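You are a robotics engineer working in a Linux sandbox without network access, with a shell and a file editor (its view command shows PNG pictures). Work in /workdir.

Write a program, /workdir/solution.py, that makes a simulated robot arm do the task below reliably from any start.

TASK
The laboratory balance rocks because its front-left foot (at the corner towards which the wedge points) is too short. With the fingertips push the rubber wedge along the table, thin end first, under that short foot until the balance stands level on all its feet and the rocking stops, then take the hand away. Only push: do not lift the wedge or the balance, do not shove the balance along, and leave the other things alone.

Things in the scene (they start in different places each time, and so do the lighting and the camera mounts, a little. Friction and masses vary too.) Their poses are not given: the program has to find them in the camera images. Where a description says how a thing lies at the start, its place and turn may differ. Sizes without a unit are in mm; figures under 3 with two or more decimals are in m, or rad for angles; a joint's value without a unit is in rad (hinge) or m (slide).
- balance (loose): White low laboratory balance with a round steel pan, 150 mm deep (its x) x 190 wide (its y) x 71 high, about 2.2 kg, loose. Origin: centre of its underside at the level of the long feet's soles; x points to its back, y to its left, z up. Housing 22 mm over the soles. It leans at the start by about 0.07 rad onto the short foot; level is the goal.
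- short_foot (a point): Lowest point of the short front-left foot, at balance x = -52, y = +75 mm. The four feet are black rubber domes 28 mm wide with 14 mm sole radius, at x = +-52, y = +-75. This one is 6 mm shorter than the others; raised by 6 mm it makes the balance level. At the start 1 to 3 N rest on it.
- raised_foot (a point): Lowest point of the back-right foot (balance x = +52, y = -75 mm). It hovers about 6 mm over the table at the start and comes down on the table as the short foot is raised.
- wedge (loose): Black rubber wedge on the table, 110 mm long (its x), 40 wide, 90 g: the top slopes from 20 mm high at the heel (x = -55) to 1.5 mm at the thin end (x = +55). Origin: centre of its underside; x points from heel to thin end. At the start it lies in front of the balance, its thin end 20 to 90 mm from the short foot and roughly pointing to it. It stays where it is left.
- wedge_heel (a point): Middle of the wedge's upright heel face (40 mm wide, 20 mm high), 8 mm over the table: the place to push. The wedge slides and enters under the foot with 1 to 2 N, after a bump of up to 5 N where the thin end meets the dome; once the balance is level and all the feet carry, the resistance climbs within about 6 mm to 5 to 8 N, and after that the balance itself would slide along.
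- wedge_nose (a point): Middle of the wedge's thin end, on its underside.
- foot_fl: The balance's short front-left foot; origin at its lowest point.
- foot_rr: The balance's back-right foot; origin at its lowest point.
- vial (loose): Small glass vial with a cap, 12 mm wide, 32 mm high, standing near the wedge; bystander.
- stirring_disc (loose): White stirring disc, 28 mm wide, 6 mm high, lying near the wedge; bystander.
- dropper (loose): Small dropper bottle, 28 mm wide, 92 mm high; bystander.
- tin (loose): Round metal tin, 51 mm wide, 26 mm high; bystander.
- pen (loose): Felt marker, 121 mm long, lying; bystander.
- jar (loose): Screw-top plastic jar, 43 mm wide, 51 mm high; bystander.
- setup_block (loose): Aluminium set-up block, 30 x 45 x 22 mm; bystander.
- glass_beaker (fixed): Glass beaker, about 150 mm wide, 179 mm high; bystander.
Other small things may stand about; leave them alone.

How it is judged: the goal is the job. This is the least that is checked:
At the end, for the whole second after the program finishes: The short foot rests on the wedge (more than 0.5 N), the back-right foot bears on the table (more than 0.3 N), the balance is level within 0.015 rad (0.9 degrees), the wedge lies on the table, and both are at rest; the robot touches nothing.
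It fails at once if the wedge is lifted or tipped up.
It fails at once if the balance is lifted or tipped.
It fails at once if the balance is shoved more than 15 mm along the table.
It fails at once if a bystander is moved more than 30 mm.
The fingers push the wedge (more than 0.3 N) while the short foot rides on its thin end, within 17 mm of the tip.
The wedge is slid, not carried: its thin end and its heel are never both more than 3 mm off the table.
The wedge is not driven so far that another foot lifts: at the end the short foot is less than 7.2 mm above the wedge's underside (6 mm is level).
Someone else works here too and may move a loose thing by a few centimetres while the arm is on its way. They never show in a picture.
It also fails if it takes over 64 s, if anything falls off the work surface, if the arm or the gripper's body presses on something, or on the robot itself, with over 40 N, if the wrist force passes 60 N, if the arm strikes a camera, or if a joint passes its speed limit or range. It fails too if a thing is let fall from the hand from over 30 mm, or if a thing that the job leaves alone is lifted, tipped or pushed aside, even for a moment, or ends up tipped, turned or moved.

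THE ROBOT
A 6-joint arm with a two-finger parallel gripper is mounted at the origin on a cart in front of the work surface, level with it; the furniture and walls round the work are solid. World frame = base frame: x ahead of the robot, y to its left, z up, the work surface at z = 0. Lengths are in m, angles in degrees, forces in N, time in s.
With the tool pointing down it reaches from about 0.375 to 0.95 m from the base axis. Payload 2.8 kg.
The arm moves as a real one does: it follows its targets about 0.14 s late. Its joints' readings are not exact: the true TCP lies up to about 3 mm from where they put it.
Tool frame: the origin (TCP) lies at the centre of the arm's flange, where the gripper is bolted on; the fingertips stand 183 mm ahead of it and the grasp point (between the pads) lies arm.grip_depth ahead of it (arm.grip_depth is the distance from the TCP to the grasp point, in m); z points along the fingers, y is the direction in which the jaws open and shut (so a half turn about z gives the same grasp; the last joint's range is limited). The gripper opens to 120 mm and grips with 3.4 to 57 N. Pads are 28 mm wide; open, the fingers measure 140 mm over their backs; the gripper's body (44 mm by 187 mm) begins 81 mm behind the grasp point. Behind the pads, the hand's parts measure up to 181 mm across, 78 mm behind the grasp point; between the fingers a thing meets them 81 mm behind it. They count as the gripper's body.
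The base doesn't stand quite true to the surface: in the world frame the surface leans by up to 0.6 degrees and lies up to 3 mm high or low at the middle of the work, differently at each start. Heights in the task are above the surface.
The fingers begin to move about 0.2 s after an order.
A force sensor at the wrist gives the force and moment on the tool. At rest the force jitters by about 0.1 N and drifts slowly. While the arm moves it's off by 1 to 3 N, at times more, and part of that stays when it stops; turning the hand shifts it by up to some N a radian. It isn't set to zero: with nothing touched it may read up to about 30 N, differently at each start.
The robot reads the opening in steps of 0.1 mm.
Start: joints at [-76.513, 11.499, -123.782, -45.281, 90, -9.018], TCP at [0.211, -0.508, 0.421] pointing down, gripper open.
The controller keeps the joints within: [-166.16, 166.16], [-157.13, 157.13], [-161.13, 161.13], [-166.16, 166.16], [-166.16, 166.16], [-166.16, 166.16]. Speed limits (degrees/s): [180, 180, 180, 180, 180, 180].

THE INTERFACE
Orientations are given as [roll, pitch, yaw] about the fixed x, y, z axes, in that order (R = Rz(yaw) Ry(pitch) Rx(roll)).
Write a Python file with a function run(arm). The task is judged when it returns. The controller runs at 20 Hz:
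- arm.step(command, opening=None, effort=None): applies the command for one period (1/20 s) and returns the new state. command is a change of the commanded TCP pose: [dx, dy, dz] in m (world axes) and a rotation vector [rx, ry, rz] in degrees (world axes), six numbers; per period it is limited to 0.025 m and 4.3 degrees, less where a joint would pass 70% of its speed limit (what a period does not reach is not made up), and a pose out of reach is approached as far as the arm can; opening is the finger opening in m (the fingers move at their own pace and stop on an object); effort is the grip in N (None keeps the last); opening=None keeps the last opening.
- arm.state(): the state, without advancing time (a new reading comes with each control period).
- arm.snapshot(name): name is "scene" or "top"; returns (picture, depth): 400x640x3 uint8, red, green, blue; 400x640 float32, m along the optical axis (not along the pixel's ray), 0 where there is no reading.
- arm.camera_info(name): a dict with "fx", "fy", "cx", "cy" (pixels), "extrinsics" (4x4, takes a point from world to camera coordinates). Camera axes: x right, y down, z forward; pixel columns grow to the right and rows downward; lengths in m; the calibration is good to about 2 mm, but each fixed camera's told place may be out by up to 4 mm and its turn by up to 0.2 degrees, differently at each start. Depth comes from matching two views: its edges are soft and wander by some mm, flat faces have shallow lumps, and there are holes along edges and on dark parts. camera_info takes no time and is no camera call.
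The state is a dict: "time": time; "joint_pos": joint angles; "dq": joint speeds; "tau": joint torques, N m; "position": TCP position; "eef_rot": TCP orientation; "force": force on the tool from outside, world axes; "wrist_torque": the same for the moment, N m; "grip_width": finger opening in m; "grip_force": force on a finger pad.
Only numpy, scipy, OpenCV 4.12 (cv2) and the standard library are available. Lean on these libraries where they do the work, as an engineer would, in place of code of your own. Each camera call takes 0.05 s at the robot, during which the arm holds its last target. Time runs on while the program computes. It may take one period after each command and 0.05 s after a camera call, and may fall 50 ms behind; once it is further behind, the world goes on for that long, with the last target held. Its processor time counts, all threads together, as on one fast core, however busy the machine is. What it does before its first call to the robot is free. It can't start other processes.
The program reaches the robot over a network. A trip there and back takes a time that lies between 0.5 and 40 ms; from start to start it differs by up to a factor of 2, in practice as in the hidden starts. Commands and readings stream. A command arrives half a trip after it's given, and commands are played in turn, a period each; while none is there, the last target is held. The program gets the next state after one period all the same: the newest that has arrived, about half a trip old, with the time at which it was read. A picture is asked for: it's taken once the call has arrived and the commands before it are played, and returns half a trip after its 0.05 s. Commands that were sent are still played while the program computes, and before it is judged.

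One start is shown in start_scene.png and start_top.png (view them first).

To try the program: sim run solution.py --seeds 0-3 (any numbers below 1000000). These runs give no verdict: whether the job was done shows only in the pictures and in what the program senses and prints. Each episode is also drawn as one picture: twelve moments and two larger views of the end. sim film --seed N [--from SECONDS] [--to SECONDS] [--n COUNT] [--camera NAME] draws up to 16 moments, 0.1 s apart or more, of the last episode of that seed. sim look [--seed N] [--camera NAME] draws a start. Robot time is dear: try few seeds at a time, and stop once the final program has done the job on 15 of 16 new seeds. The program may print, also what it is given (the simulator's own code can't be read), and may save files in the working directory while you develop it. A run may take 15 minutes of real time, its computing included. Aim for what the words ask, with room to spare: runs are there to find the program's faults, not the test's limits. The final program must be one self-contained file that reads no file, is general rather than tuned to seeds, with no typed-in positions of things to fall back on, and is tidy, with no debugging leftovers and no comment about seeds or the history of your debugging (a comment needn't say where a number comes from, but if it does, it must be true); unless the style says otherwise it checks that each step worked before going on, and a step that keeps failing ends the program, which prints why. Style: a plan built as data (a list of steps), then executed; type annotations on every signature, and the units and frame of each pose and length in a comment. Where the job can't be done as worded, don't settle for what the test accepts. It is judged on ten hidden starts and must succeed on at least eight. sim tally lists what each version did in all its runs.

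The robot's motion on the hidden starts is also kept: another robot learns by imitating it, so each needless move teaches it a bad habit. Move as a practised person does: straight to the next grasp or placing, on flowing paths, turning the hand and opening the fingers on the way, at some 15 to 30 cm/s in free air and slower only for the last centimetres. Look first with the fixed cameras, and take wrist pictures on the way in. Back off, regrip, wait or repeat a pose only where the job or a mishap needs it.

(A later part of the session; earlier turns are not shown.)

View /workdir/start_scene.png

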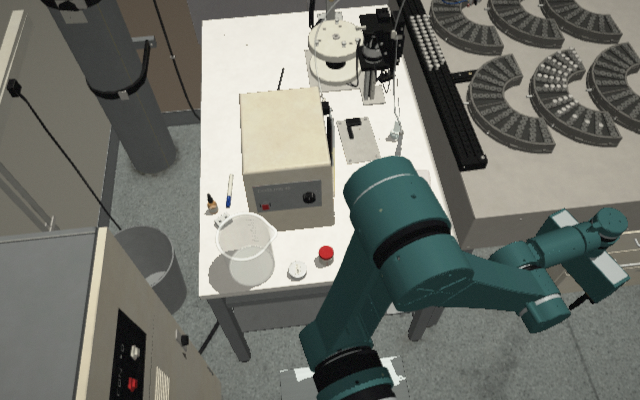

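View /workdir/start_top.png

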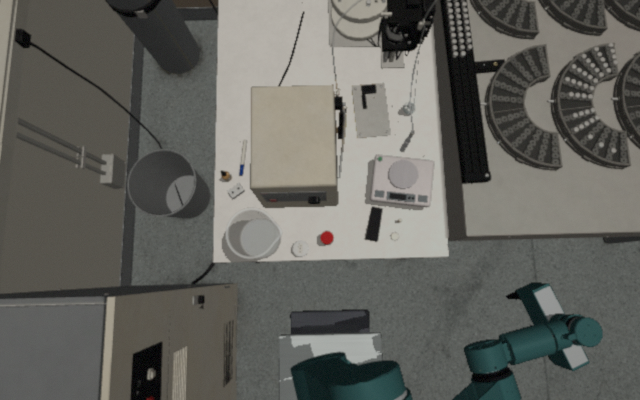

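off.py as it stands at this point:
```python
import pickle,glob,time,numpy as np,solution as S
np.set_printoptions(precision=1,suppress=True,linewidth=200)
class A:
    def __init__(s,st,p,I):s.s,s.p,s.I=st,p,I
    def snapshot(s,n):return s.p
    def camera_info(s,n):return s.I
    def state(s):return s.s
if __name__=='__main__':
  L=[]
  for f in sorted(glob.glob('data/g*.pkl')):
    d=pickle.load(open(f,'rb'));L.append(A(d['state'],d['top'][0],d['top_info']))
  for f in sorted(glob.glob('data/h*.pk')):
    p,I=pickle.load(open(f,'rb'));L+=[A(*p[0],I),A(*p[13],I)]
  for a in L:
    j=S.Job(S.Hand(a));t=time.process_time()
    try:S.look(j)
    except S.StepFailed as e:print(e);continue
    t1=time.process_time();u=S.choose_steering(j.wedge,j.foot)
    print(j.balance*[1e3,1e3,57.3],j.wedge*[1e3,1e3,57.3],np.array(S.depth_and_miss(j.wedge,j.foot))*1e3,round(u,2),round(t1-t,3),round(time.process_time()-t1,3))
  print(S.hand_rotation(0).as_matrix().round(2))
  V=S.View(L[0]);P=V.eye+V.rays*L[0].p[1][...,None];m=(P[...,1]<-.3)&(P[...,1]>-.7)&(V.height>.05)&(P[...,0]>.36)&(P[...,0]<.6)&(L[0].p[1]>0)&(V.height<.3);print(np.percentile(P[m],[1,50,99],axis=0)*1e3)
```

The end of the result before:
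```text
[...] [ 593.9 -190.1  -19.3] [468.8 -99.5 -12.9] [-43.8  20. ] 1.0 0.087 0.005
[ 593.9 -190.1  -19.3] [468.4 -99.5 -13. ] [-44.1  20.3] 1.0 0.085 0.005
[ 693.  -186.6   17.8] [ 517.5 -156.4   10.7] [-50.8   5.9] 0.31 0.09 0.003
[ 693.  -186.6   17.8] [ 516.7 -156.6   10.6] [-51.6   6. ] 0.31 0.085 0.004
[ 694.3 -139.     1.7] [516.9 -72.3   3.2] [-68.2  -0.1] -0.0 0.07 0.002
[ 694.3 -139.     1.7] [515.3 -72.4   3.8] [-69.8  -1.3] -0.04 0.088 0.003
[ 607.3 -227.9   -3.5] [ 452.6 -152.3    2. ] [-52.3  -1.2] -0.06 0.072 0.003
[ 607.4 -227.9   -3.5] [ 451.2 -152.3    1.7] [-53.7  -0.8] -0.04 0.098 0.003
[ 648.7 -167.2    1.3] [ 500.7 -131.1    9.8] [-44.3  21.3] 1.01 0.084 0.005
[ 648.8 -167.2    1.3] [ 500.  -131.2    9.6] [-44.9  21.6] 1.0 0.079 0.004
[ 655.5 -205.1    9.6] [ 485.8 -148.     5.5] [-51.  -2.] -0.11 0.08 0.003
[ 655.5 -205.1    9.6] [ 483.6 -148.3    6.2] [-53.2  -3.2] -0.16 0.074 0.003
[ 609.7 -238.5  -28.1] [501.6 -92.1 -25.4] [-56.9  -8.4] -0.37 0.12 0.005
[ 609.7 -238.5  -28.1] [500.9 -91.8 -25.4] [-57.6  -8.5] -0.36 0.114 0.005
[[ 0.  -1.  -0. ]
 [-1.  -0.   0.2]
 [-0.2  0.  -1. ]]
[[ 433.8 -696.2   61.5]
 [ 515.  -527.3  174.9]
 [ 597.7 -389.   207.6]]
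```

```bash
cd /workdir; mkdir -p logs; cat > tail.py <<'E'

import pickle as _pk, time as _t
_run = run
class _Spy:
    def __init__(s, a): s.a=a; s.log=[]; s.pics=[]; s.grip_depth=a.grip_depth
    def state(s): return s.a.state()
    def camera_info(s,n): return s.a.camera_info(n)
    def snapshot(s,n):
        p=s.a.snapshot(n); s.pics.append((s.a.state(),p)); return p
    def step(s,*a,**k):
        st=s.a.step(*a,**k); j=_J[0]
        import sys
        f=sys._getframe(2); names=[]
        while f and len(names)<3: names.append(f.f_code.co_name); f=f.f_back
        s.log.append((names,st,None if j.wedge is None else j.wedge.copy(),j.foot,j.hand.point.copy(),j.hand.zero.copy())); return st
_J=[None];_Job=Job
def Job(*a,**k):
    _J[0]=_Job(*a,**k); return _J[0]
def run(arm):
    s=_Spy(arm)
    try: _run(s)
    finally:
        I=arm.camera_info('top'); n='logs/%d.pk'%int(I['extrinsics'][2,3]*1e6%1e5); print(n)
        _pk.dump((s.log,s.pics,I),open(n,'wb'))
E
cat > plot.py <<'E'
import pickle,sys,numpy as np,cv2,solution as S
from scipy.spatial.transform import Rotation as Ro
rows=[];ims=[]
for f in sys.argv[1:]:
    log,pics,I=pickle.load(open(f,'rb'))
    W,H=900,330;o=np.full((H,W,3),255,'u1');X=lambda d:int((d+85)*7);Y=lambda f:int(H-50-f*40)
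    for d in range(-80,41,10):cv2.line(o,(X(d),0),(X(d),H),(220,)*3);cv2.putText(o,str(d),(X(d),H-5),0,.4,(0,0,0))
    for d in(25.6,32.7):cv2.line(o,(X(d),0),(X(d),H),(0,160,0))
    for k in range(0,7):cv2.line(o,(0,Y(k)),(W,Y(k)),(220,)*3);cv2.putText(o,str(k),(0,Y(k)),0,.4,(0,0,0))
    L=[l for l in log if not set(l[0])&{'approach','withdraw'}];pts=[[],[],[],[],[]]
    for n,s,w,foot,pt,z in L:
        R=Ro.from_euler('xyz',s['eef_rot'],degrees=True);m=s['position']+R.apply(S.PUSH_POINT)
        g=S.localise(L[-1][2],L[-1][4])[0]
        d=(S.depth_and_miss(w,foot)[0]+S.localise(w,m)[0]-g)*1e3
        F=S.localise(np.r_[0,0,w[2]],s['force']-z[:3]);M=(s['wrist_torque']-z[3:])@-R.apply([1,0,0])/.183
        for p,v in zip(pts,(-F[0],F[2],F[1],(m[2]-.0105)*1e3,M)):p.append((X(d),Y(v)))
    for p,c in zip(pts,((255,180,120),(120,200,120),(200,150,220),(0,200,230),(0,0,200))):cv2.polylines(o,[np.array(p,'i4')],False,c,1,cv2.LINE_AA)
    cv2.putText(o,f,(30,15),0,.5,(0,0,0))
    sel=[pics[1],pics[min(2,len(pics)-1)],pics[-1]]
    rows.append(np.hstack([o]+[cv2.resize(p[1][0][150:282,325:457,::-1],(H,H),interpolation=cv2.INTER_CUBIC) for p in sel]))
cv2.imwrite('a.png',np.vstack(rows))
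E
cat solution.py tail.py > dev.py; sim run dev.py --seeds 11-13 | tee out.txt; python3 plot.py $(grep -o 'logs/.*pk' out.txt)
```

View /workdir/a.png

```text
seed 11: ran (12.62 s, 0.06 s of it while the program computed)
  peaks (forces smoothed over 0.04 s; joint_speed as a share of its limit): {'wrist_N': 11.79, 'joint_speed': 0.22}
  printed:
    aim [-7.73496442  8.1946883 ] [-7.38999806  9.8105096 ] [-2.98999252 -4.57535006] [-0.04925044 -0.004       0.0105    ]
    seated 0.027365035584107435 0.0005674593357645891
    end [25.20825281  6.5654275 ] [-0.17098187  0.41317773 -0.01746879] [-0.02068636  0.25027111  5.99249536]
    logs/7449.pk
seed 12: stopped at 6.55 s: the program stopped with an error, or used up its computing time (6.55 s)
  peaks (forces smoothed over 0.04 s; joint_speed as a share of its limit): {'wrist_N': 16.07, 'joint_speed': 0.16}
  printed:
    Traceback (most recent call last):
      File "/workdir/dev.py", line 481, in run
        try: _run(s)
             ~~~~^^^
      File "/workdir/dev.py", line 460, in run
        step.action(job)
        ~~~~~~~~~~~^^^^^
      File "/workdir/dev.py", line 426, in seat
        job.push(ENTER_SPEED if job.depth() < 0.018 else SEAT_SPEED)
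        ~~~~~~~~^^^^^^^^^^^^^^^^^^^^^^^^^^^^^^^^^^^^^^^^^^^^^^^^^^^^
      File "/workdir/dev.py", line 372, in push
        self.hand.command(place(self.wedge, self.grip), hand_rotation(self.wedge[2]))
        ~~~~~~~~~~~~~~~~~^^^^^^^^^^^^^^^^^^^^^^^^^^^^^^^^^^^^^^^^^^^^^^^^^^^^^^^^^^^^
      File "/workdir/dev.py", line 287, in command
        raise StepFailed("the hand has run into something")
    program.StepFailed: the hand has run into something
    aim [-7.55063961 -0.14599637] [-7.53689473  4.43638424] [1.94189661 0.62053662] [-0.05382446  0.00032452  0.0105    ]
    logs/49900.pk
seed 13: ran (10.84 s, 0.07 s of it while the program computed)
  peaks (forces smoothed over 0.04 s; joint_speed as a share of its limit): {'wrist_N': 8.85, 'joint_speed': 0.15}
  printed:
    aim [-8.22022577  7.49097917] [-9.40199585 10.06523836] [20.71614176 18.59792635] [-0.05579137 -0.004       0.0105    ]
    seated 0.018779774228014225 -0.00020945610800064685
    end [19.44370383  8.40923794] [-0.76503109  0.36565637 -0.21512043] [-0.31198114  0.45045556  5.99249536]
    logs/41277.pk
seed 11 drawn, picture: /workdir/pics/film_20_11.png
seed 12 drawn, picture: /workdir/pics/film_20_12.png
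seed 13 drawn, picture: /workdir/pics/film_20_13.png
3 run
```

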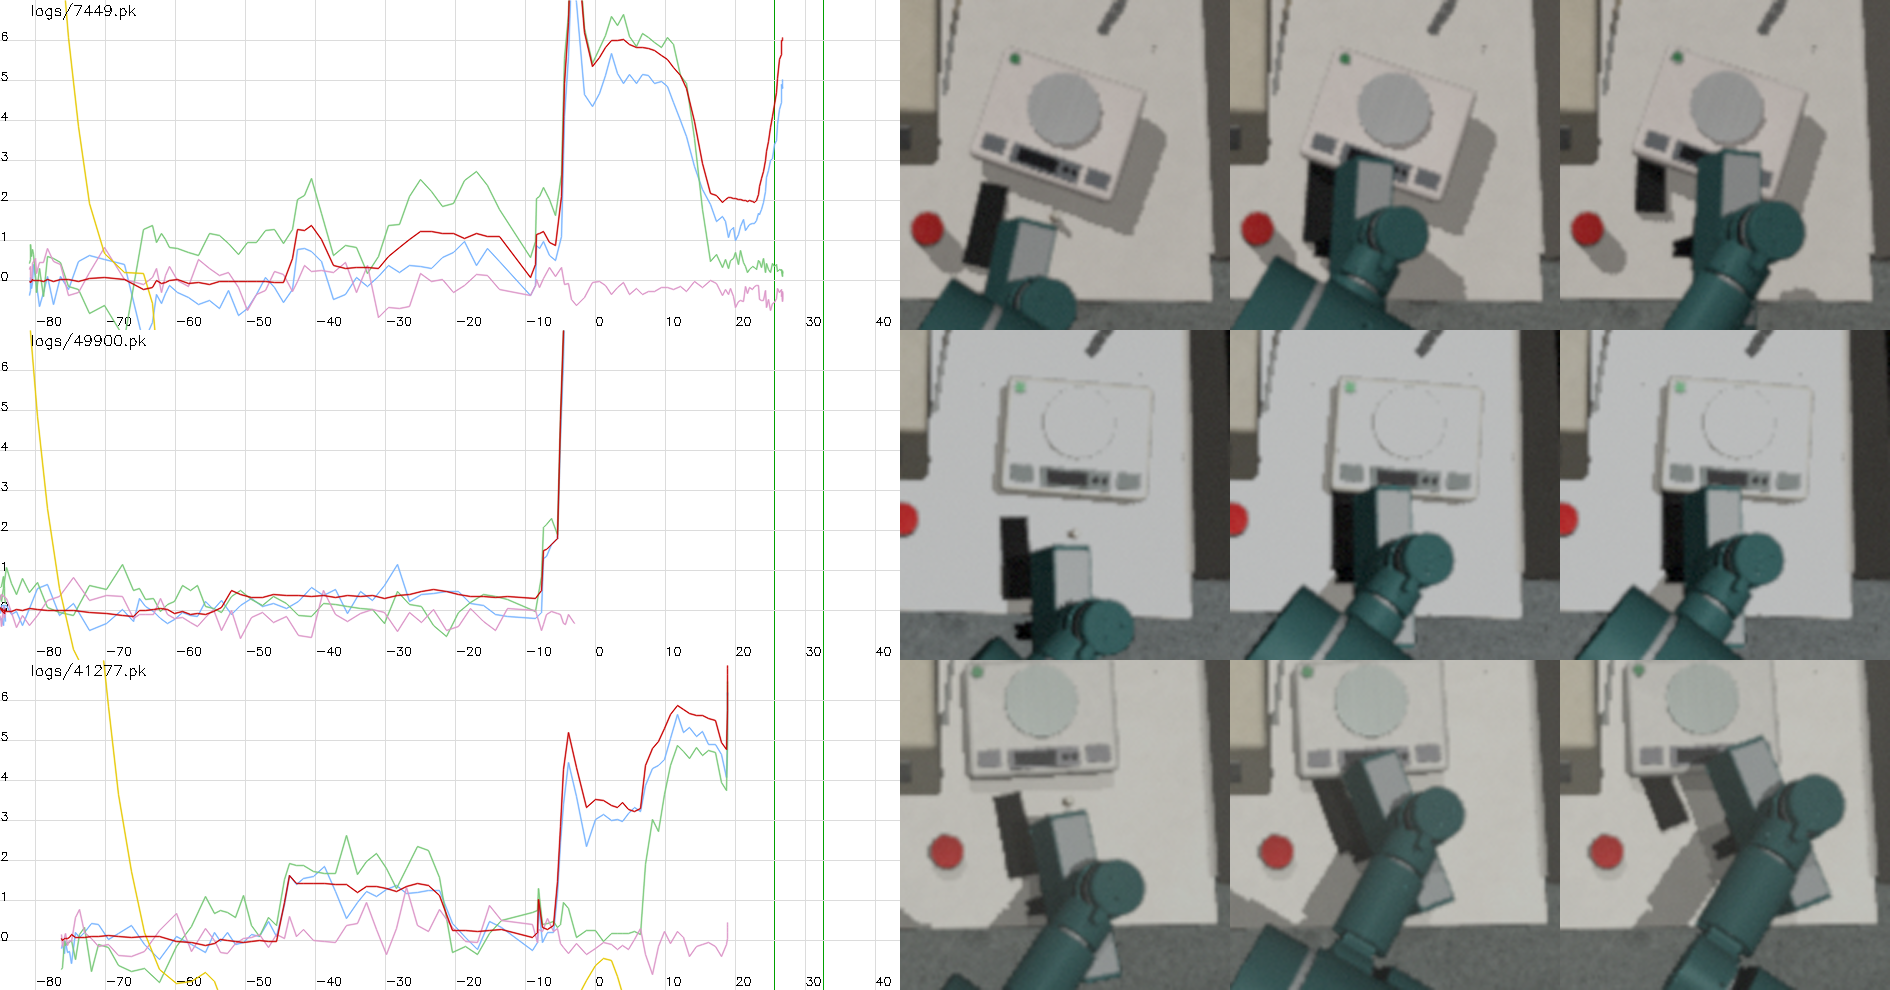

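```bash
cd /workdir; cat > dump.py <<'E'
import pickle,sys,numpy as np,solution as S
from scipy.spatial.transform import Rotation as Ro
np.set_printoptions(precision=2,suppress=True,linewidth=200,floatmode='fixed')
log,pics,I=pickle.load(open(sys.argv[1],'rb'));st=int(sys.argv[2])
k=[i for i,l in enumerate(log) if 'touch' in l[0]][0]
for n,s,w,foot,pt,z in log[k-4::st]:
    R=Ro.from_euler('xyz',s['eef_rot'],degrees=True);m=s['position']+R.apply(S.PUSH_POINT)
    print('%.2f'%s['time'],n[0][:6].ljust(6),'%.1f'%(S.depth_and_miss(w,foot)[0]*1e3),'z %.2f'%(pt[2]*1e3),(S.localise(w,m)-S.localise(w,pt))*1e3,S.localise(np.r_[0,0,w[2]],s['force']-z[:3]),'%.2f'%((s['wrist_torque']-z[3:])@-R.apply([1,0,0])/.183),s['dq'][:5],s['tau'][1:4])
E
python3 dump.py logs/7449.pk 3;python3 dump.py logs/49900.pk 2;python3 dump.py logs/41277.pk 3
```

```text
3.12 glide  -43.8 z 35.60 [ 1.81 -9.26 16.59] [-0.28 -0.59  0.64] -0.11 [  4.91  23.59   0.23 -22.19   2.17] [-8.98  5.32 -7.02]
3.27 glide  -43.8 z 30.37 [ 0.41 -5.74 12.49] [ 0.32 -0.06  0.14] -0.07 [  0.94  14.36   2.21 -12.82   1.53] [-12.42   7.48  -6.87]
3.55 glide  -43.9 z 37.45 [ 0.02  0.16 -0.41] [-0.07  0.09  0.89] -0.06 [ 0.08  2.45  0.56 -2.11  0.39] [-7.00  6.74 -6.82]
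3.70 glide  -43.9 z 32.94 [-0.38  0.35  1.49] [-0.39  0.46  0.65] -0.02 [-0.02  7.54  1.94 -5.00  0.87] [-4.67  6.78 -6.90]
3.85 glide  -43.9 z 26.11 [-1.28  0.70  2.71] [0.67 0.43 0.29] -0.01 [ 0.00 11.59  3.43 -7.27  1.38] [-6.36  6.63 -6.85]
4.00 glide  -43.9 z 18.62 [-2.53  0.90  2.88] [0.60 0.45 0.54] -0.03 [-0.02 11.97  5.19 -6.11  1.60] [-9.37  6.44 -6.81]
4.15 glide  -43.9 z 12.74 [-4.06  0.57  1.60] [-0.45 -0.32 -0.23] -0.03 [ 0.03  8.36  6.93 -0.98  1.54] [-13.38   6.21  -6.72]
4.30 glide  -43.9 z 10.58 [-3.20 -0.84  0.12] [-0.39  0.02 -1.47] 0.02 [ 1.06  1.73  6.60 -0.02  1.07] [-15.17   5.58  -1.58]
4.45 touch  -43.9 z 10.50 [-2.55 -0.39 -1.72] [0.37 0.28 0.93] -0.00 [ 1.55 -0.10  4.16  7.44  0.24] [-28.14   5.81  -0.86]
4.60 touch  -43.9 z 10.50 [-4.39  0.65 -4.17] [0.14 0.33 0.81] -0.00 [ 1.36 -0.85  3.78  6.70  0.00] [-50.06   6.22  -0.84]
4.75 touch  -43.9 z 10.50 [-3.97  0.67 -3.62] [0.61 0.51 0.62] -0.05 [ 1.25 -2.99  3.72  5.65  0.02] [-46.88   6.41  -0.73]
4.90 touch  -43.9 z 10.50 [-3.40  0.54 -2.83] [0.25 0.20 0.92] -0.03 [ 1.14 -2.23  3.69  5.44  0.07] [-46.66   6.69  -0.76]
5.05 touch  -43.9 z 10.50 [-3.17  0.48 -2.49] [ 0.35 -0.37  0.94] -0.04 [ 1.13 -1.78  3.83  5.36  0.10] [-46.86   6.93  -0.74]
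5.20 touch  -43.9 z 10.50 [-3.09  0.45 -2.37] [0.57 0.14 0.92] -0.07 [ 1.05 -1.55  3.78  5.04  0.10] [-47.07   7.14  -0.76]
5.35 push   -36.1 z 10.50 [-3.69  1.09 -2.47] [-0.78  0.37  2.12] 1.23 [ 0.82 -2.02  4.16  6.99 -0.14] [-48.89   8.53  -0.62]
5.50 push   -31.6 z 10.50 [-4.08  1.90 -2.49] [0.48 0.19 0.61] 0.35 [ 0.32 -3.85  6.66 12.03 -0.08] [-48.46   8.27  -0.74]
5.65 push   -27.0 z 10.50 [-3.72  2.28 -2.21] [0.16 0.36 0.15] 0.30 [ 0.40 -3.97  6.55 12.62  0.07] [-47.93   8.57  -0.74]
5.80 push   -22.4 z 10.50 [-3.89  2.12 -2.22] [-0.19 -0.72  1.39] 0.80 [ 0.67 -3.53  6.74 12.27 -1.28] [-47.80   9.22  -0.69]
5.95 push   -17.7 z 10.50 [-4.02  1.98 -2.26] [-0.30 -0.04  2.21] 1.21 [ 0.82 -3.03  6.82 11.93 -1.06] [-47.70   9.81  -0.67]
6.10 push   -12.8 z 10.50 [-4.07  1.73 -2.31] [-0.97 -0.14  2.48] 1.04 [ 0.97 -2.59  6.81 11.23 -0.99] [-47.70  10.11  -0.69]
6.25 push   -7.7 z 10.50 [-4.11  1.31 -2.33] [-0.46 -0.24  1.76] 1.09 [ 1.37 -1.82  6.52  9.62 -0.69] [-47.59  10.39  -0.75]
6.48 push   -5.9 z 10.50 [-1.46  0.48 -2.31] [-0.87  0.01  2.04] 1.15 [ 0.45 -0.25  1.16  1.97 -0.30] [-47.93  10.66  -0.82]
6.63 push   -3.2 z 10.50 [-2.36  0.49 -2.42] [-0.62  0.31  2.01] 0.94 [ 0.95 -0.06  2.59  2.32  0.01] [-48.24  10.91  -0.80]
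6.78 push   -0.5 z 10.50 [-2.86  0.33 -2.48] [-4.08 -0.12  5.54] 4.91 [ 0.92 -0.45  1.88  2.58 -0.76] [-47.65  12.08  -0.86]
6.93 push   2.2 z 10.50 [-3.90  0.28 -2.70] [-6.95 -0.63  8.98] 8.65 [0.91 0.09 2.87 2.31 0.59] [-46.83  13.94  -1.03]
7.08 push   4.9 z 10.50 [-3.37  0.31 -2.66] [-4.66 -0.05  5.79] 5.56 [ 0.94 -0.06  2.66  2.48 -0.12] [-47.80  12.57  -1.02]
7.23 push   7.6 z 10.50 [-3.46  0.30 -2.70] [-5.16 -0.18  6.35] 5.99 [ 0.91 -0.08  2.51  2.53  0.13] [-48.04  12.91  -0.97]
7.38 push   10.3 z 10.50 [-3.50  0.28 -2.72] [-4.91 -0.22  5.84] 5.80 [ 1.00  0.07  2.75  2.43 -0.05] [-48.05  13.05  -0.99]
7.53 push   13.0 z 10.50 [-3.52  0.25 -2.72] [-4.92 -0.28  5.93] 5.73 [ 1.00 -0.02  2.66  2.38 -0.03] [-47.81  13.12  -0.98]
7.68 push   15.7 z 10.50 [-3.50  0.21 -2.71] [-4.44 -0.24  5.90] 5.31 [ 0.89  0.07  2.72  2.52 -0.05] [-47.32  13.16  -1.02]
7.83 push   18.4 z 10.50 [-3.28  0.11 -2.65] [-2.84 -0.05  3.54] 3.97 [1.04 0.18 3.28 2.53 0.08] [-46.21  13.06  -1.10]
7.98 push   19.6 z 10.50 [-1.85 -0.17 -2.40] [-1.45 -0.08  0.63] 2.10 [ 0.62 -0.02  2.17  1.72  1.25] [-44.96  11.98  -1.26]
8.13 push   20.5 z 10.50 [-1.12  0.14 -2.24] [-1.07 -0.35  0.28] 2.07 [0.38 0.04 1.05 0.99 0.32] [-43.74  12.53  -1.29]
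8.28 push   21.4 z 10.50 [-0.93  0.23 -2.13] [-1.00 -0.69  0.70] 2.03 [ 0.29 -0.01  1.03  0.78  0.24] [-42.29  12.58  -1.28]
8.43 push   22.3 z 10.50 [-0.81  0.27 -2.04] [-1.51 -0.53  0.43] 1.98 [0.34 0.02 0.99 0.78 0.19] [-40.57  12.61  -1.24]
8.58 push   23.2 z 10.50 [-0.74  0.28 -1.96] [-1.40 -0.20  0.27] 1.99 [0.34 0.09 0.95 0.85 0.10] [-38.60  12.66  -1.25]
8.73 push   24.1 z 10.50 [-0.68  0.27 -1.90] [-1.49 -0.15  0.26] 2.00 [ 0.31  0.06  0.93  0.78 -0.05] [-36.34  12.68  -1.26]
8.88 push   25.0 z 10.50 [-0.85  0.26 -1.95] [-1.77 -0.52  0.32] 2.53 [ 0.33  0.07  0.83  0.95 -0.06] [-33.81  13.01  -1.38]
9.03 push   25.9 z 10.50 [-1.01  0.22 -1.99] [-2.55 -0.69  0.40] 3.21 [ 0.26  0.06  0.88  0.71 -0.14] [-31.06  13.40  -1.49]
9.18 push   26.8 z 10.50 [-1.11  0.30 -2.02] [-3.03 -0.60  0.40] 4.08 [ 0.31 -0.03  0.77  0.84 -0.03] [-28.09  13.88  -1.68]
9.33 seat   27.4 z 10.50 [-1.22  0.21 -2.04] [-3.88 -0.22  0.22] 5.03 [ 0.27  0.02  0.81  0.68 -0.22] [-24.86  14.37  -1.84]
9.48 seat   27.4 z 10.50 [-0.66  0.27 -2.01] [-4.89 -0.42  0.26] 5.98 [0.03 0.00 0.24 0.20 0.02] [-21.93  14.73  -2.00]
9.63 seat   27.4 z 10.50 [-0.57  0.27 -2.02] [-4.93 -0.28  0.17] 6.04 [ 0.03  0.09  0.04  0.09 -0.03] [-21.91  14.85  -2.02]
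9.78 glide  27.4 z 10.50 [-0.22  0.27 -2.02] [-4.83 -0.44  0.28] 6.06 [ 0.05 -0.08 -0.03  0.05 -0.03] [-22.10  13.99  -2.22]
9.93 glide  27.4 z 10.93 [ 4.61  0.28 -2.45] [-5.04 -0.28  0.29] 6.06 [-0.03 -0.06  0.02  0.03 -0.08] [-28.19  -1.99  -5.64]
10.08 glide  27.4 z 14.31 [ 9.92  2.92 -5.26] [2.24 0.74 1.78] -0.56 [ -2.86  -1.32 -11.28  -4.08  -0.73] [-55.22  -6.54  -6.46]
10.23 glide  27.4 z 23.47 [  7.19   3.90 -10.18] [ 1.66 -0.18  0.14] -0.13 [ -4.96 -12.15 -11.69   0.27  -0.16] [-56.69  -4.11  -6.48]
10.38 glide  27.4 z 36.99 [  7.46   2.39 -10.50] [ 0.23 -0.41  0.98] -0.24 [ -4.88 -19.11  -9.12   9.91  -1.15] [-53.32  -3.83  -0.24]
10.53 glide  27.4 z 52.14 [  5.79   3.28 -11.60] [1.46 0.64 0.69] -0.11 [ -4.79 -21.95  -6.10  16.29  -0.39] [-51.63  -2.88  -0.45]
10.68 glide  27.4 z 67.04 [  4.89   4.07 -11.35] [0.45 0.47 1.68] -0.12 [ -5.14 -22.52  -3.50  19.75  -0.50] [-48.78  -2.15  -0.48]
10.83 glide  27.4 z 80.33 [  4.28   4.43 -10.09] [ 0.32 -0.05  0.86] -0.11 [ -5.20 -20.66  -1.42  20.00  -0.54] [-45.83  -1.50  -0.50]
10.98 glide  27.4 z 90.95 [ 3.75  4.14 -8.02] [1.22 0.04 0.77] -0.10 [ -4.75 -17.04  -0.05  17.52  -0.59] [-43.08  -0.90  -0.55]
11.13 glide  27.4 z 97.96 [ 1.77  3.52 -6.34] [0.48 0.01 0.73] -0.08 [ -3.78 -11.36  -0.09  14.24  -0.77] [-40.48   2.90  -0.69]
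2.91 glide  -52.3 z 35.52 [ 1.82 -9.73 14.23] [-0.47  0.29 -0.24] -0.05 [  3.28  19.52   0.12 -17.32   2.13] [-9.15 -1.51 -6.86]
3.01 glide  -52.3 z 31.42 [ 1.77 -7.39 11.65] [ 0.02 -0.16 -0.23] -0.11 [  1.19  15.02   0.16 -12.55   1.56] [-10.27   0.48  -6.66]
3.17 glide  -53.4 z 37.15 [-0.28  0.42 -1.33] [ 0.29 -0.12  0.17] 0.04 [ 0.01  4.69 -0.03 -3.52  0.50] [-13.04   2.42  -6.72]
3.27 glide  -53.4 z 36.09 [-0.56  0.72 -1.57] [ 0.06 -0.19  0.53] -0.10 [ 0.06  2.94  0.08 -2.49  0.28] [-7.28  4.21 -6.67]
3.38 glide  -53.4 z 33.23 [-1.38  1.08 -0.53] [ 0.21 -0.41  0.59] -0.02 [ 0.08  5.82  0.06 -3.80  0.48] [-4.66  8.89 -6.72]
3.48 glide  -53.4 z 29.05 [-2.25  1.55  0.34] [-0.12  0.39  0.20] 0.02 [ 0.84  9.05  2.97 -5.81  0.90] [-5.32  9.77 -6.86]
3.58 glide  -53.4 z 24.11 [-2.20  0.94  1.20] [ 0.10 -0.06  0.67] -0.04 [ 1.14 11.12  3.76 -6.37  0.95] [-6.37  8.82 -6.72]
3.67 glide  -53.4 z 18.99 [-2.78  0.76  1.35] [ 0.39 -0.14  0.79] -0.01 [ 1.81 11.88  4.57 -6.01  1.09] [-8.36  8.86 -6.72]
3.77 glide  -53.4 z 14.51 [-3.67  0.77  0.82] [-0.53 -0.14  0.69] 0.02 [ 2.61 10.57  5.65 -3.92  1.10] [-10.99   8.74  -6.61]
3.88 glide  -53.4 z 11.61 [-4.53  0.92 -0.56] [ 0.14  0.35 -0.06] -0.00 [ 3.40  7.31  6.25 -0.36  1.14] [-13.70   8.48  -6.60]
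3.98 glide  -53.4 z 10.57 [-4.12  0.66 -1.86] [0.52 0.23 0.62] -0.05 [ 3.51  3.04  5.96 -0.16  1.07] [-14.60   8.07  -4.27]
4.08 touch  -53.4 z 10.50 [-2.01 -0.45 -1.78] [-0.01  0.34  1.13] -0.13 [2.91 0.14 4.65 1.82 0.91] [-12.85   7.78  -0.15]
4.17 touch  -53.4 z 10.50 [-2.19  0.11 -2.60] [-0.29 -0.11  0.53] -0.00 [2.52 0.01 3.26 5.51 0.45] [-15.34   8.27  -0.75]
4.28 touch  -53.4 z 10.50 [-2.69  0.67 -3.31] [ 0.03 -0.12  0.28] 0.00 [2.39 0.12 3.34 4.42 0.36] [-20.25   8.44  -0.65]
4.38 touch  -53.4 z 10.50 [-3.14  1.07 -3.92] [ 0.34 -0.12  0.13] 0.02 [ 2.31 -0.04  3.39  4.01  0.29] [-26.24   8.59  -0.67]
4.47 touch  -53.4 z 10.50 [-3.50  1.39 -4.43] [ 0.07 -0.19  0.61] -0.03 [ 2.22 -0.04  3.32  3.95  0.32] [-33.39   8.72  -0.65]
4.58 touch  -53.4 z 10.50 [-3.80  1.66 -4.87] [ 0.17 -0.40  0.61] -0.08 [ 2.21 -0.02  3.35  3.58  0.33] [-41.72   8.77  -0.66]
4.67 touch  -53.4 z 10.50 [-4.05  1.88 -5.26] [-0.00  0.01  0.03] -0.04 [ 2.17 -0.02  3.32  3.68  0.33] [-49.68   8.87  -0.65]
4.78 touch  -53.4 z 10.50 [-3.95  1.67 -4.91] [ 0.11 -0.02  0.33] 0.48 [ 2.23 -1.23  3.37  3.64 -0.77] [-46.86   9.09  -0.71]
4.88 push   -44.3 z 10.50 [-3.99  1.43 -4.42] [-0.29 -0.20  0.26] 0.31 [ 2.34 -1.06  3.50  3.35  1.52] [-46.86   9.64  -0.75]
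4.97 push   -40.8 z 10.50 [-4.25  1.16 -4.04] [-0.17 -0.32  0.35] 0.38 [ 2.81 -0.75  4.21  3.88  0.51] [-46.94   9.76  -0.77]
5.08 push   -37.3 z 10.50 [-4.21  1.01 -3.80] [-0.21 -0.63 -0.13] 0.36 [ 2.98 -0.40  4.46  3.92  0.60] [-47.07   9.75  -0.76]
5.17 push   -33.8 z 10.50 [-4.17  0.96 -3.69] [-0.37  0.48  0.15] 0.35 [ 2.91 -0.30  4.48  3.92  0.57] [-47.26   9.85  -0.75]
5.28 push   -30.3 z 10.50 [-4.15  0.94 -3.63] [ 0.08 -0.29  0.09] 0.35 [ 2.92 -0.18  4.55  4.05  0.53] [-47.44  10.02  -0.76]
5.38 push   -26.8 z 10.50 [-4.14  0.93 -3.61] [-0.24  0.00  0.01] 0.35 [ 2.90 -0.10  4.50  3.94  0.60] [-47.56  10.16  -0.78]
5.47 push   -23.3 z 10.50 [-4.13  0.92 -3.60] [-1.13 -0.53  0.46] 0.37 [ 2.87 -0.05  4.57  3.88  0.43] [-47.69  10.29  -0.76]
5.58 push   -19.8 z 10.50 [-4.14  0.92 -3.59] [-0.39 -0.32  0.09] 0.47 [2.86 0.00 4.60 3.91 0.49] [-47.80  10.47  -0.77]
5.67 push   -16.3 z 10.50 [-4.13  0.90 -3.57] [-0.47 -0.52 -0.66] 0.45 [ 2.76 -0.01  4.70  3.90  0.56] [-47.58  10.63  -0.79]
5.78 push   -12.8 z 10.50 [-4.09  0.91 -3.53] [-0.16  0.04  0.18] 0.35 [2.70 0.02 4.70 4.03 0.52] [-46.96  10.71  -0.79]
5.88 push   -9.3 z 10.50 [-4.05  0.89 -3.46] [ 0.11 -0.52  0.35] 0.32 [ 2.66 -0.01  4.72  4.00  0.40] [-46.04  10.89  -0.76]
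6.04 push   -7.3 z 10.50 [-1.88  0.84 -3.21] [ 0.22 -0.01 -0.03] 0.28 [ 1.60 -0.05  3.01  2.11  0.24] [-44.27   9.83  -0.84]
6.14 push   -5.8 z 10.50 [-1.62  0.80 -3.24] [-1.28 -0.35  2.05] 1.50 [ 0.60 -0.23  1.09  1.31 -0.13] [-43.15  11.28  -0.77]
6.24 push   -4.0 z 10.50 [-2.31  0.81 -3.29] [-1.65 -0.03  2.29] 1.63 [1.15 0.02 2.13 2.05 0.03] [-41.65  11.68  -0.73]
6.34 push   -2.2 z 10.50 [-2.79  0.74 -3.32] [-4.31 -0.10  4.78] 4.76 [ 1.07 -0.39  1.58  2.18 -1.02] [-39.86  12.43  -0.84]
6.44 push   -0.4 z 10.50 [-3.82  0.61 -3.49] [-8.96 -0.37  9.71] 9.90 [ 1.10 -0.04  1.80  2.59 -1.11] [-38.66  14.26  -0.89]
6.54 push   1.4 z 10.50 [-4.40  0.57 -3.60] [-10.29  -0.34  10.92] 10.88 [1.16 0.05 2.79 2.29 1.39] [-37.99  15.00  -0.88]
3.08 glide  -44.3 z 35.49 [-3.09 -5.96 13.41] [-0.01  0.27 -0.00] 0.02 [  3.64  16.68   2.53 -13.76   2.66] [-8.49 13.88 -6.99]
3.23 glide  -44.3 z 30.36 [-0.93 -4.77  8.91] [0.82 0.10 0.75] -0.05 [ 0.45 10.75  1.81 -7.38  1.16] [-14.24  11.79  -6.76]
3.47 glide  -45.0 z 34.98 [ 0.31 -0.12 -0.75] [ 0.34  0.07 -0.02] 0.03 [ 0.04  1.97  0.65 -1.61  0.35] [-9.07 11.86 -6.70]
3.62 glide  -45.0 z 30.26 [-0.14 -0.28  1.42] [ 0.29 -0.02 -0.06] 0.06 [ 0.04  6.06  1.79 -3.64  0.60] [-6.72 11.93 -6.74]
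3.77 glide  -45.0 z 23.30 [-1.05  0.06  2.67] [-0.07  0.77  0.13] 0.07 [ 0.75  9.61  3.51 -5.13  0.91] [-8.13 11.90 -6.73]
3.92 glide  -45.0 z 16.17 [-2.44  0.24  2.56] [-0.39 -0.15 -0.11] 0.09 [ 1.63 10.08  5.14 -4.11  1.28] [-10.78  11.71  -6.72]
4.07 glide  -45.0 z 11.53 [-3.81  0.30  0.68] [-0.36 -0.42 -0.79] 0.05 [ 2.87  7.13  6.29 -0.55  1.20] [-14.23  11.38  -6.66]
4.22 touch  -45.0 z 10.50 [-2.64 -0.42 -1.08] [-0.09  0.67 -0.15] -0.05 [ 2.90  2.23  5.20 -0.08  0.87] [-15.09  10.79  -3.55]
4.37 touch  -45.0 z 10.50 [-0.96 -1.24 -1.03] [-0.19 -0.02  0.67] -0.09 [2.28 0.50 3.38 5.02 0.45] [-12.85  10.74  -0.57]
4.52 touch  -45.0 z 10.50 [-1.63 -0.48 -1.76] [ 0.11 -0.09  0.55] -0.04 [2.12 0.19 3.35 3.44 0.22] [-13.07  11.44  -0.71]
4.67 touch  -45.0 z 10.50 [-1.92 -0.21 -2.07] [-0.08  0.15  0.09] -0.02 [2.09 0.23 3.30 3.07 0.30] [-13.24  11.53  -0.73]
4.82 touch  -45.0 z 10.50 [-2.17 -0.11 -2.27] [-0.88  0.04  1.51] 0.93 [ 2.16  0.07  3.01  3.10 -2.47] [-13.32  11.72  -0.74]
4.97 push   -36.7 z 10.50 [-3.20  1.03 -2.53] [-1.55  0.26  1.87] 1.42 [ 2.22 -0.01  5.24  6.25  0.30] [-15.39  13.26  -0.58]
5.12 push   -32.2 z 10.50 [-3.19  1.93 -2.95] [-1.21 -0.06  1.65] 1.38 [2.51 0.00 6.87 8.45 0.03] [-23.18  12.69  -0.63]
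5.27 push   -27.6 z 10.50 [-3.31  2.49 -3.54] [-1.21  0.95  1.95] 1.34 [ 2.52  0.03  6.81  8.55 -1.91] [-32.47  12.98  -0.64]
5.42 push   -22.9 z 10.50 [-3.72  2.56 -4.03] [-1.35  0.28  1.29] 1.22 [ 2.64  0.01  6.89  8.47 -1.66] [-42.28  13.25  -0.64]
5.57 push   -18.2 z 10.50 [-3.94  2.54 -4.25] [-1.25  0.22  2.24] 1.37 [ 2.71  0.05  6.92  8.19 -1.46] [-51.71  13.57  -0.64]
5.72 push   -13.3 z 10.50 [-3.54  2.07 -3.55] [-0.06 -0.03 -0.15] 0.25 [ 2.76 -0.64  6.79  7.33 -1.51] [-49.69  13.57  -0.66]
5.87 push   -8.2 z 10.50 [-3.41  1.29 -2.87] [-0.32  0.50  0.50] 0.25 [ 2.79  0.07  6.16  6.22 -0.97] [-49.74  13.82  -0.70]
6.10 push   -6.4 z 10.50 [-0.69 -0.00 -2.20] [-0.90  0.26  1.28] 1.00 [ 0.63 -0.11  0.96  1.43 -0.38] [-46.03  14.09  -0.79]
6.25 push   -3.7 z 10.50 [-1.37 -0.20 -1.90] [-0.18  0.20  0.46] 0.35 [ 1.40 -0.02  2.05  1.35 -0.87] [-40.26  14.24  -0.78]
6.40 push   -1.0 z 10.50 [-2.51 -0.65 -1.81] [-3.40 -0.19  0.95] 4.25 [ 1.33  0.07  1.82  1.86 -1.07] [-31.73  15.55  -1.24]
6.55 push   1.7 z 10.50 [-1.94 -1.18 -1.01] [-2.34 -0.37  0.25] 3.31 [ 1.80 -0.17  2.74  0.69  0.95] [-20.61  15.38  -1.14]
6.70 push   4.4 z 10.50 [-1.14 -1.30 -0.50] [-3.00 -0.11  0.17] 3.36 [1.49 1.33 2.44 1.32 1.38] [-15.05  15.32  -1.05]
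6.85 push   7.1 z 10.50 [-1.43 -0.47 -1.63] [-3.17 -0.24  0.17] 3.27 [1.53 1.03 2.27 1.33 0.64] [-16.79  15.56  -1.16]
7.00 push   9.8 z 10.50 [-1.61 -0.38 -2.03] [-3.87 -0.35  1.88] 4.36 [1.26 0.53 2.16 1.38 0.01] [-16.14  15.70  -1.09]
7.15 push   12.5 z 10.50 [-1.62 -0.48 -2.07] [-4.51  0.22  3.63] 5.29 [1.40 0.53 2.24 1.51 0.27] [-15.49  15.65  -0.97]
7.30 push   15.2 z 10.50 [-1.65 -0.51 -2.10] [-5.20  0.07  4.70] 5.77 [1.46 0.51 2.25 1.49 0.23] [-15.25  15.76  -0.92]
7.45 push   17.9 z 10.50 [-1.61 -0.46 -2.12] [-5.22 -0.10  4.60] 5.62 [1.48 0.53 2.12 1.47 0.30] [-15.41  15.76  -0.92]
7.60 seat   18.8 z 10.50 [-0.67 -0.38 -2.12] [-4.63 -0.42  3.93] 4.94 [1.32 0.55 1.87 1.12 0.89] [-15.90  15.24  -0.96]
7.75 seat   18.8 z 10.50 [ 0.19 -0.32 -2.15] [-5.81  0.19  6.13] 6.40 [ 0.05 -0.02  0.18  0.12 -0.25] [-15.20  15.84  -0.90]
7.90 seat   18.8 z 10.50 [ 0.21 -0.32 -2.16] [-6.11  0.44  6.47] 6.87 [ 0.09 -0.05  0.05  0.04  0.02] [-15.03  16.00  -0.88]
8.05 glide  18.8 z 10.53 [ 1.57 -0.32 -2.19] [-6.36  0.48  6.66] 6.87 [ 0.01  0.00  0.01 -0.03 -0.05] [-17.03  13.11  -1.32]
8.20 glide  18.8 z 11.54 [ 8.04 -0.28 -3.19] [-5.21 -0.67  5.25] 5.71 [-0.20  0.03 -0.70 -1.17  0.39] [-35.67  -2.27  -4.23]
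8.35 glide  18.8 z 16.70 [ 9.47  4.61 -9.94] [-0.39  1.19 -0.90] -0.03 [ -6.04  -6.84 -10.26  -2.34   0.78] [-61.56  -0.25  -7.25]
8.50 glide  18.8 z 27.65 [  8.64   2.59 -11.30] [-0.40  0.96 -0.34] -0.03 [ -6.51 -14.38  -8.35  -0.06  -1.69] [-56.89  -0.51  -2.04]
8.65 glide  18.8 z 41.97 [  6.62   1.77 -12.02] [0.78 0.01 0.74] -0.07 [ -5.53 -17.54  -5.37  14.50  -1.34] [-53.89   0.03  -0.54]
8.80 glide  18.8 z 57.21 [  4.95   2.64 -12.49] [-0.54  0.82  0.03] -0.14 [ -4.66 -18.25  -1.45  17.00  -0.80] [-51.31   0.43  -0.39]
8.95 glide  18.8 z 71.71 [  3.89   3.61 -12.01] [-1.02  0.41 -0.03] -0.21 [ -4.30 -17.04  -0.12  18.51  -0.81] [-48.85   4.74  -0.33]
9.10 glide  18.8 z 84.22 [  1.24   6.64 -12.12] [-0.39 -0.49  0.65] -0.19 [ -3.97 -14.31  -0.08  17.30  -0.67] [-46.90  18.40  -0.41]
9.25 glide  18.8 z 93.73 [  0.61   6.00 -10.19] [0.42 0.02 0.33] -0.18 [ -3.42 -10.53   5.49  14.14  -0.81] [-45.20  17.44  -0.45]
9.40 glide  18.8 z 99.35 [ 0.88  3.29 -6.84] [-0.11  0.43  0.47] -0.15 [-2.35 -6.26  3.15  9.59 -0.51] [-44.00  17.59  -0.60]
```

```bash
cd /workdir; cat > cal.py <<'E'
import pickle,glob,numpy as np,solution as S,cv2
from off import A
from scipy import optimize,special
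L=[]
for f in sorted(glob.glob('data/g*.pkl')):
    d=pickle.load(open(f,'rb'));L.append(A(d['state'],d['top'][0],d['top_info']))
for f in sorted(glob.glob('data/h*.pk')):
    p,I=pickle.load(open(f,'rb'));L+=[A(*p[0],I)]
np.set_printoptions(precision=2,suppress=True,linewidth=200)
for a in L:
    j=S.Job(S.Hand(a));S.look(j);V=S.View(a);c=S.place(j.wedge,S.WEDGE_CORNERS)
    hull=S.WEDGE_CORNERS[cv2.convexHull(V.project(c).astype('f4'),returnPoints=False).ravel()]
    reg=V.outline(c,3);px=np.argwhere(reg)[:,::-1];black=np.percentile(V.grey[V.outline(c,0)],30);out=[]
    for span,top in((.3,1.15),(.45,1.1),(.9,1.05)):
        seen=np.clip(top-(V.grey[reg]-black)/(span*(V.white-black)),0,1)
        def mis(p):
            o=V.project(S.place(p,hull));e=np.roll(o,-1,0)-o;n=e[:,::-1]*[1,-1]/np.linalg.norm(e,axis=1,keepdims=True)
            return special.expit(-((px@n.T-(o*n).sum(1)).max(1)+p[3])/p[4])-seen
        r=optimize.least_squares(mis,[*j.wedge,.5,.3],x_scale=[.001,.001,.01,.3,.1]).x
        out.append(np.r_[(r[:3]-j.wedge)*[1e3,1e3,57.3],r[3:]])
    print(*out,round(black/V.white,2))
for f in glob.glob('logs/*.pk'):
    log,_,_=pickle.load(open(f,'rb'));l=[x for x in log if 'seat' in x[0]]
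    F=np.array([S.localise(np.r_[0,0,x[2][2]],x[1]['force']) for x in l]);M=np.array([x[1]['wrist_torque']@S.hand_rotation(x[2][2]).apply([-1,0,0]) for x in l])
    print(np.linalg.lstsq(np.c_[F[:,[0,2]],np.ones(len(F))],M,rcond=None)[0]*1e3)
E
python3 cal.py
```

```text
[-0.07 -0.02  0.05  1.14  0.2 ] [-0.11 -0.03  0.07  0.96  0.23] [-0.11 -0.1   0.07  0.5   0.37] 0.17
[-0.26  0.11  0.07  1.09  0.19] [-0.11  0.13  0.06  0.92  0.23] [-0.05  0.08  0.07  0.43  0.4 ] 0.16
[-0.01  0.05 -0.01  1.09  0.19] [-0.06 -0.05  0.07  0.88  0.26] [-0.09 -0.35  0.48  0.36  0.43] 0.14
[-0.07 -0.09 -0.07  1.22  0.2 ] [ 0.01 -0.01  0.04  1.03  0.23] [-0.   -0.15  0.08  0.57  0.38] 0.17
[-0.11 -0.24 -0.17  1.22  0.21] [ 0.1  -0.18 -0.05  1.01  0.25] [ 0.13 -0.33 -0.25  0.55  0.38] 0.18
[-0.08 -0.07 -0.29  1.18  0.2 ] [-0.09  0.03 -0.04  1.01  0.22] [-0.06 -0.11 -0.1   0.54  0.38] 0.17
[-0.14  0.08  0.17  0.93  0.25] [ 0.   -0.07  0.41  0.73  0.26] [ 0.07 -0.21  0.72  0.31  0.37] 0.37
[-0.11 -0.05  0.61  1.15  0.25] [ 0.23 -0.32  0.66  0.91  0.1 ] [ 0.01 -0.11  1.21  0.52  0.38] 0.15
[-0.03  0.03  0.11  0.94  0.2 ] [-0.11  0.07  0.05  0.77  0.21] [-0.03 -0.01 -0.13  0.36  0.36] 0.32
[-0.09  0.    0.02  0.98  0.22] [-0.13 -0.08 -0.09  0.76  0.29] [-0.31 -0.74 -0.2  -0.05  0.82] 0.16
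[-0.23 -0.08 -0.08  1.16  0.21] [-0.02  0.02 -0.03  0.95  0.26] [-0.01 -0.15 -0.03  0.49  0.4 ] 0.18
[-0.12  0.21  0.74  1.19  0.18] [-0.13  0.2   0.81  1.01  0.23] [-0.01  0.14  0.72  0.54  0.38] 0.19
[0.1  0.18 0.56 1.16 0.22] [0.05 0.03 0.69 0.96 0.25] [-0.03 -0.02  0.62  0.48  0.4 ] 0.15
[-0.02 -0.04 -0.09  0.99  0.2 ] [-0.01  0.01 -0.08  0.82  0.23] [ 0.18 -0.22 -0.11  0.39  0.38] 0.32
[-0.06 -0.05 -0.09  1.15  0.18] [0.01 0.02 0.06 0.96 0.23] [ 0.05 -0.05  0.03  0.48  0.38] 0.15
[-0.12  0.07  0.08  1.02  0.18] [0.09 0.01 0.24 0.84 0.23] [ 0.24 -0.14  0.1   0.39  0.37] 0.37
[ -208.25    -7.04 -1172.75]
[-117.78   75.44  740.11]
[-193.58    0.72  805.95]
```

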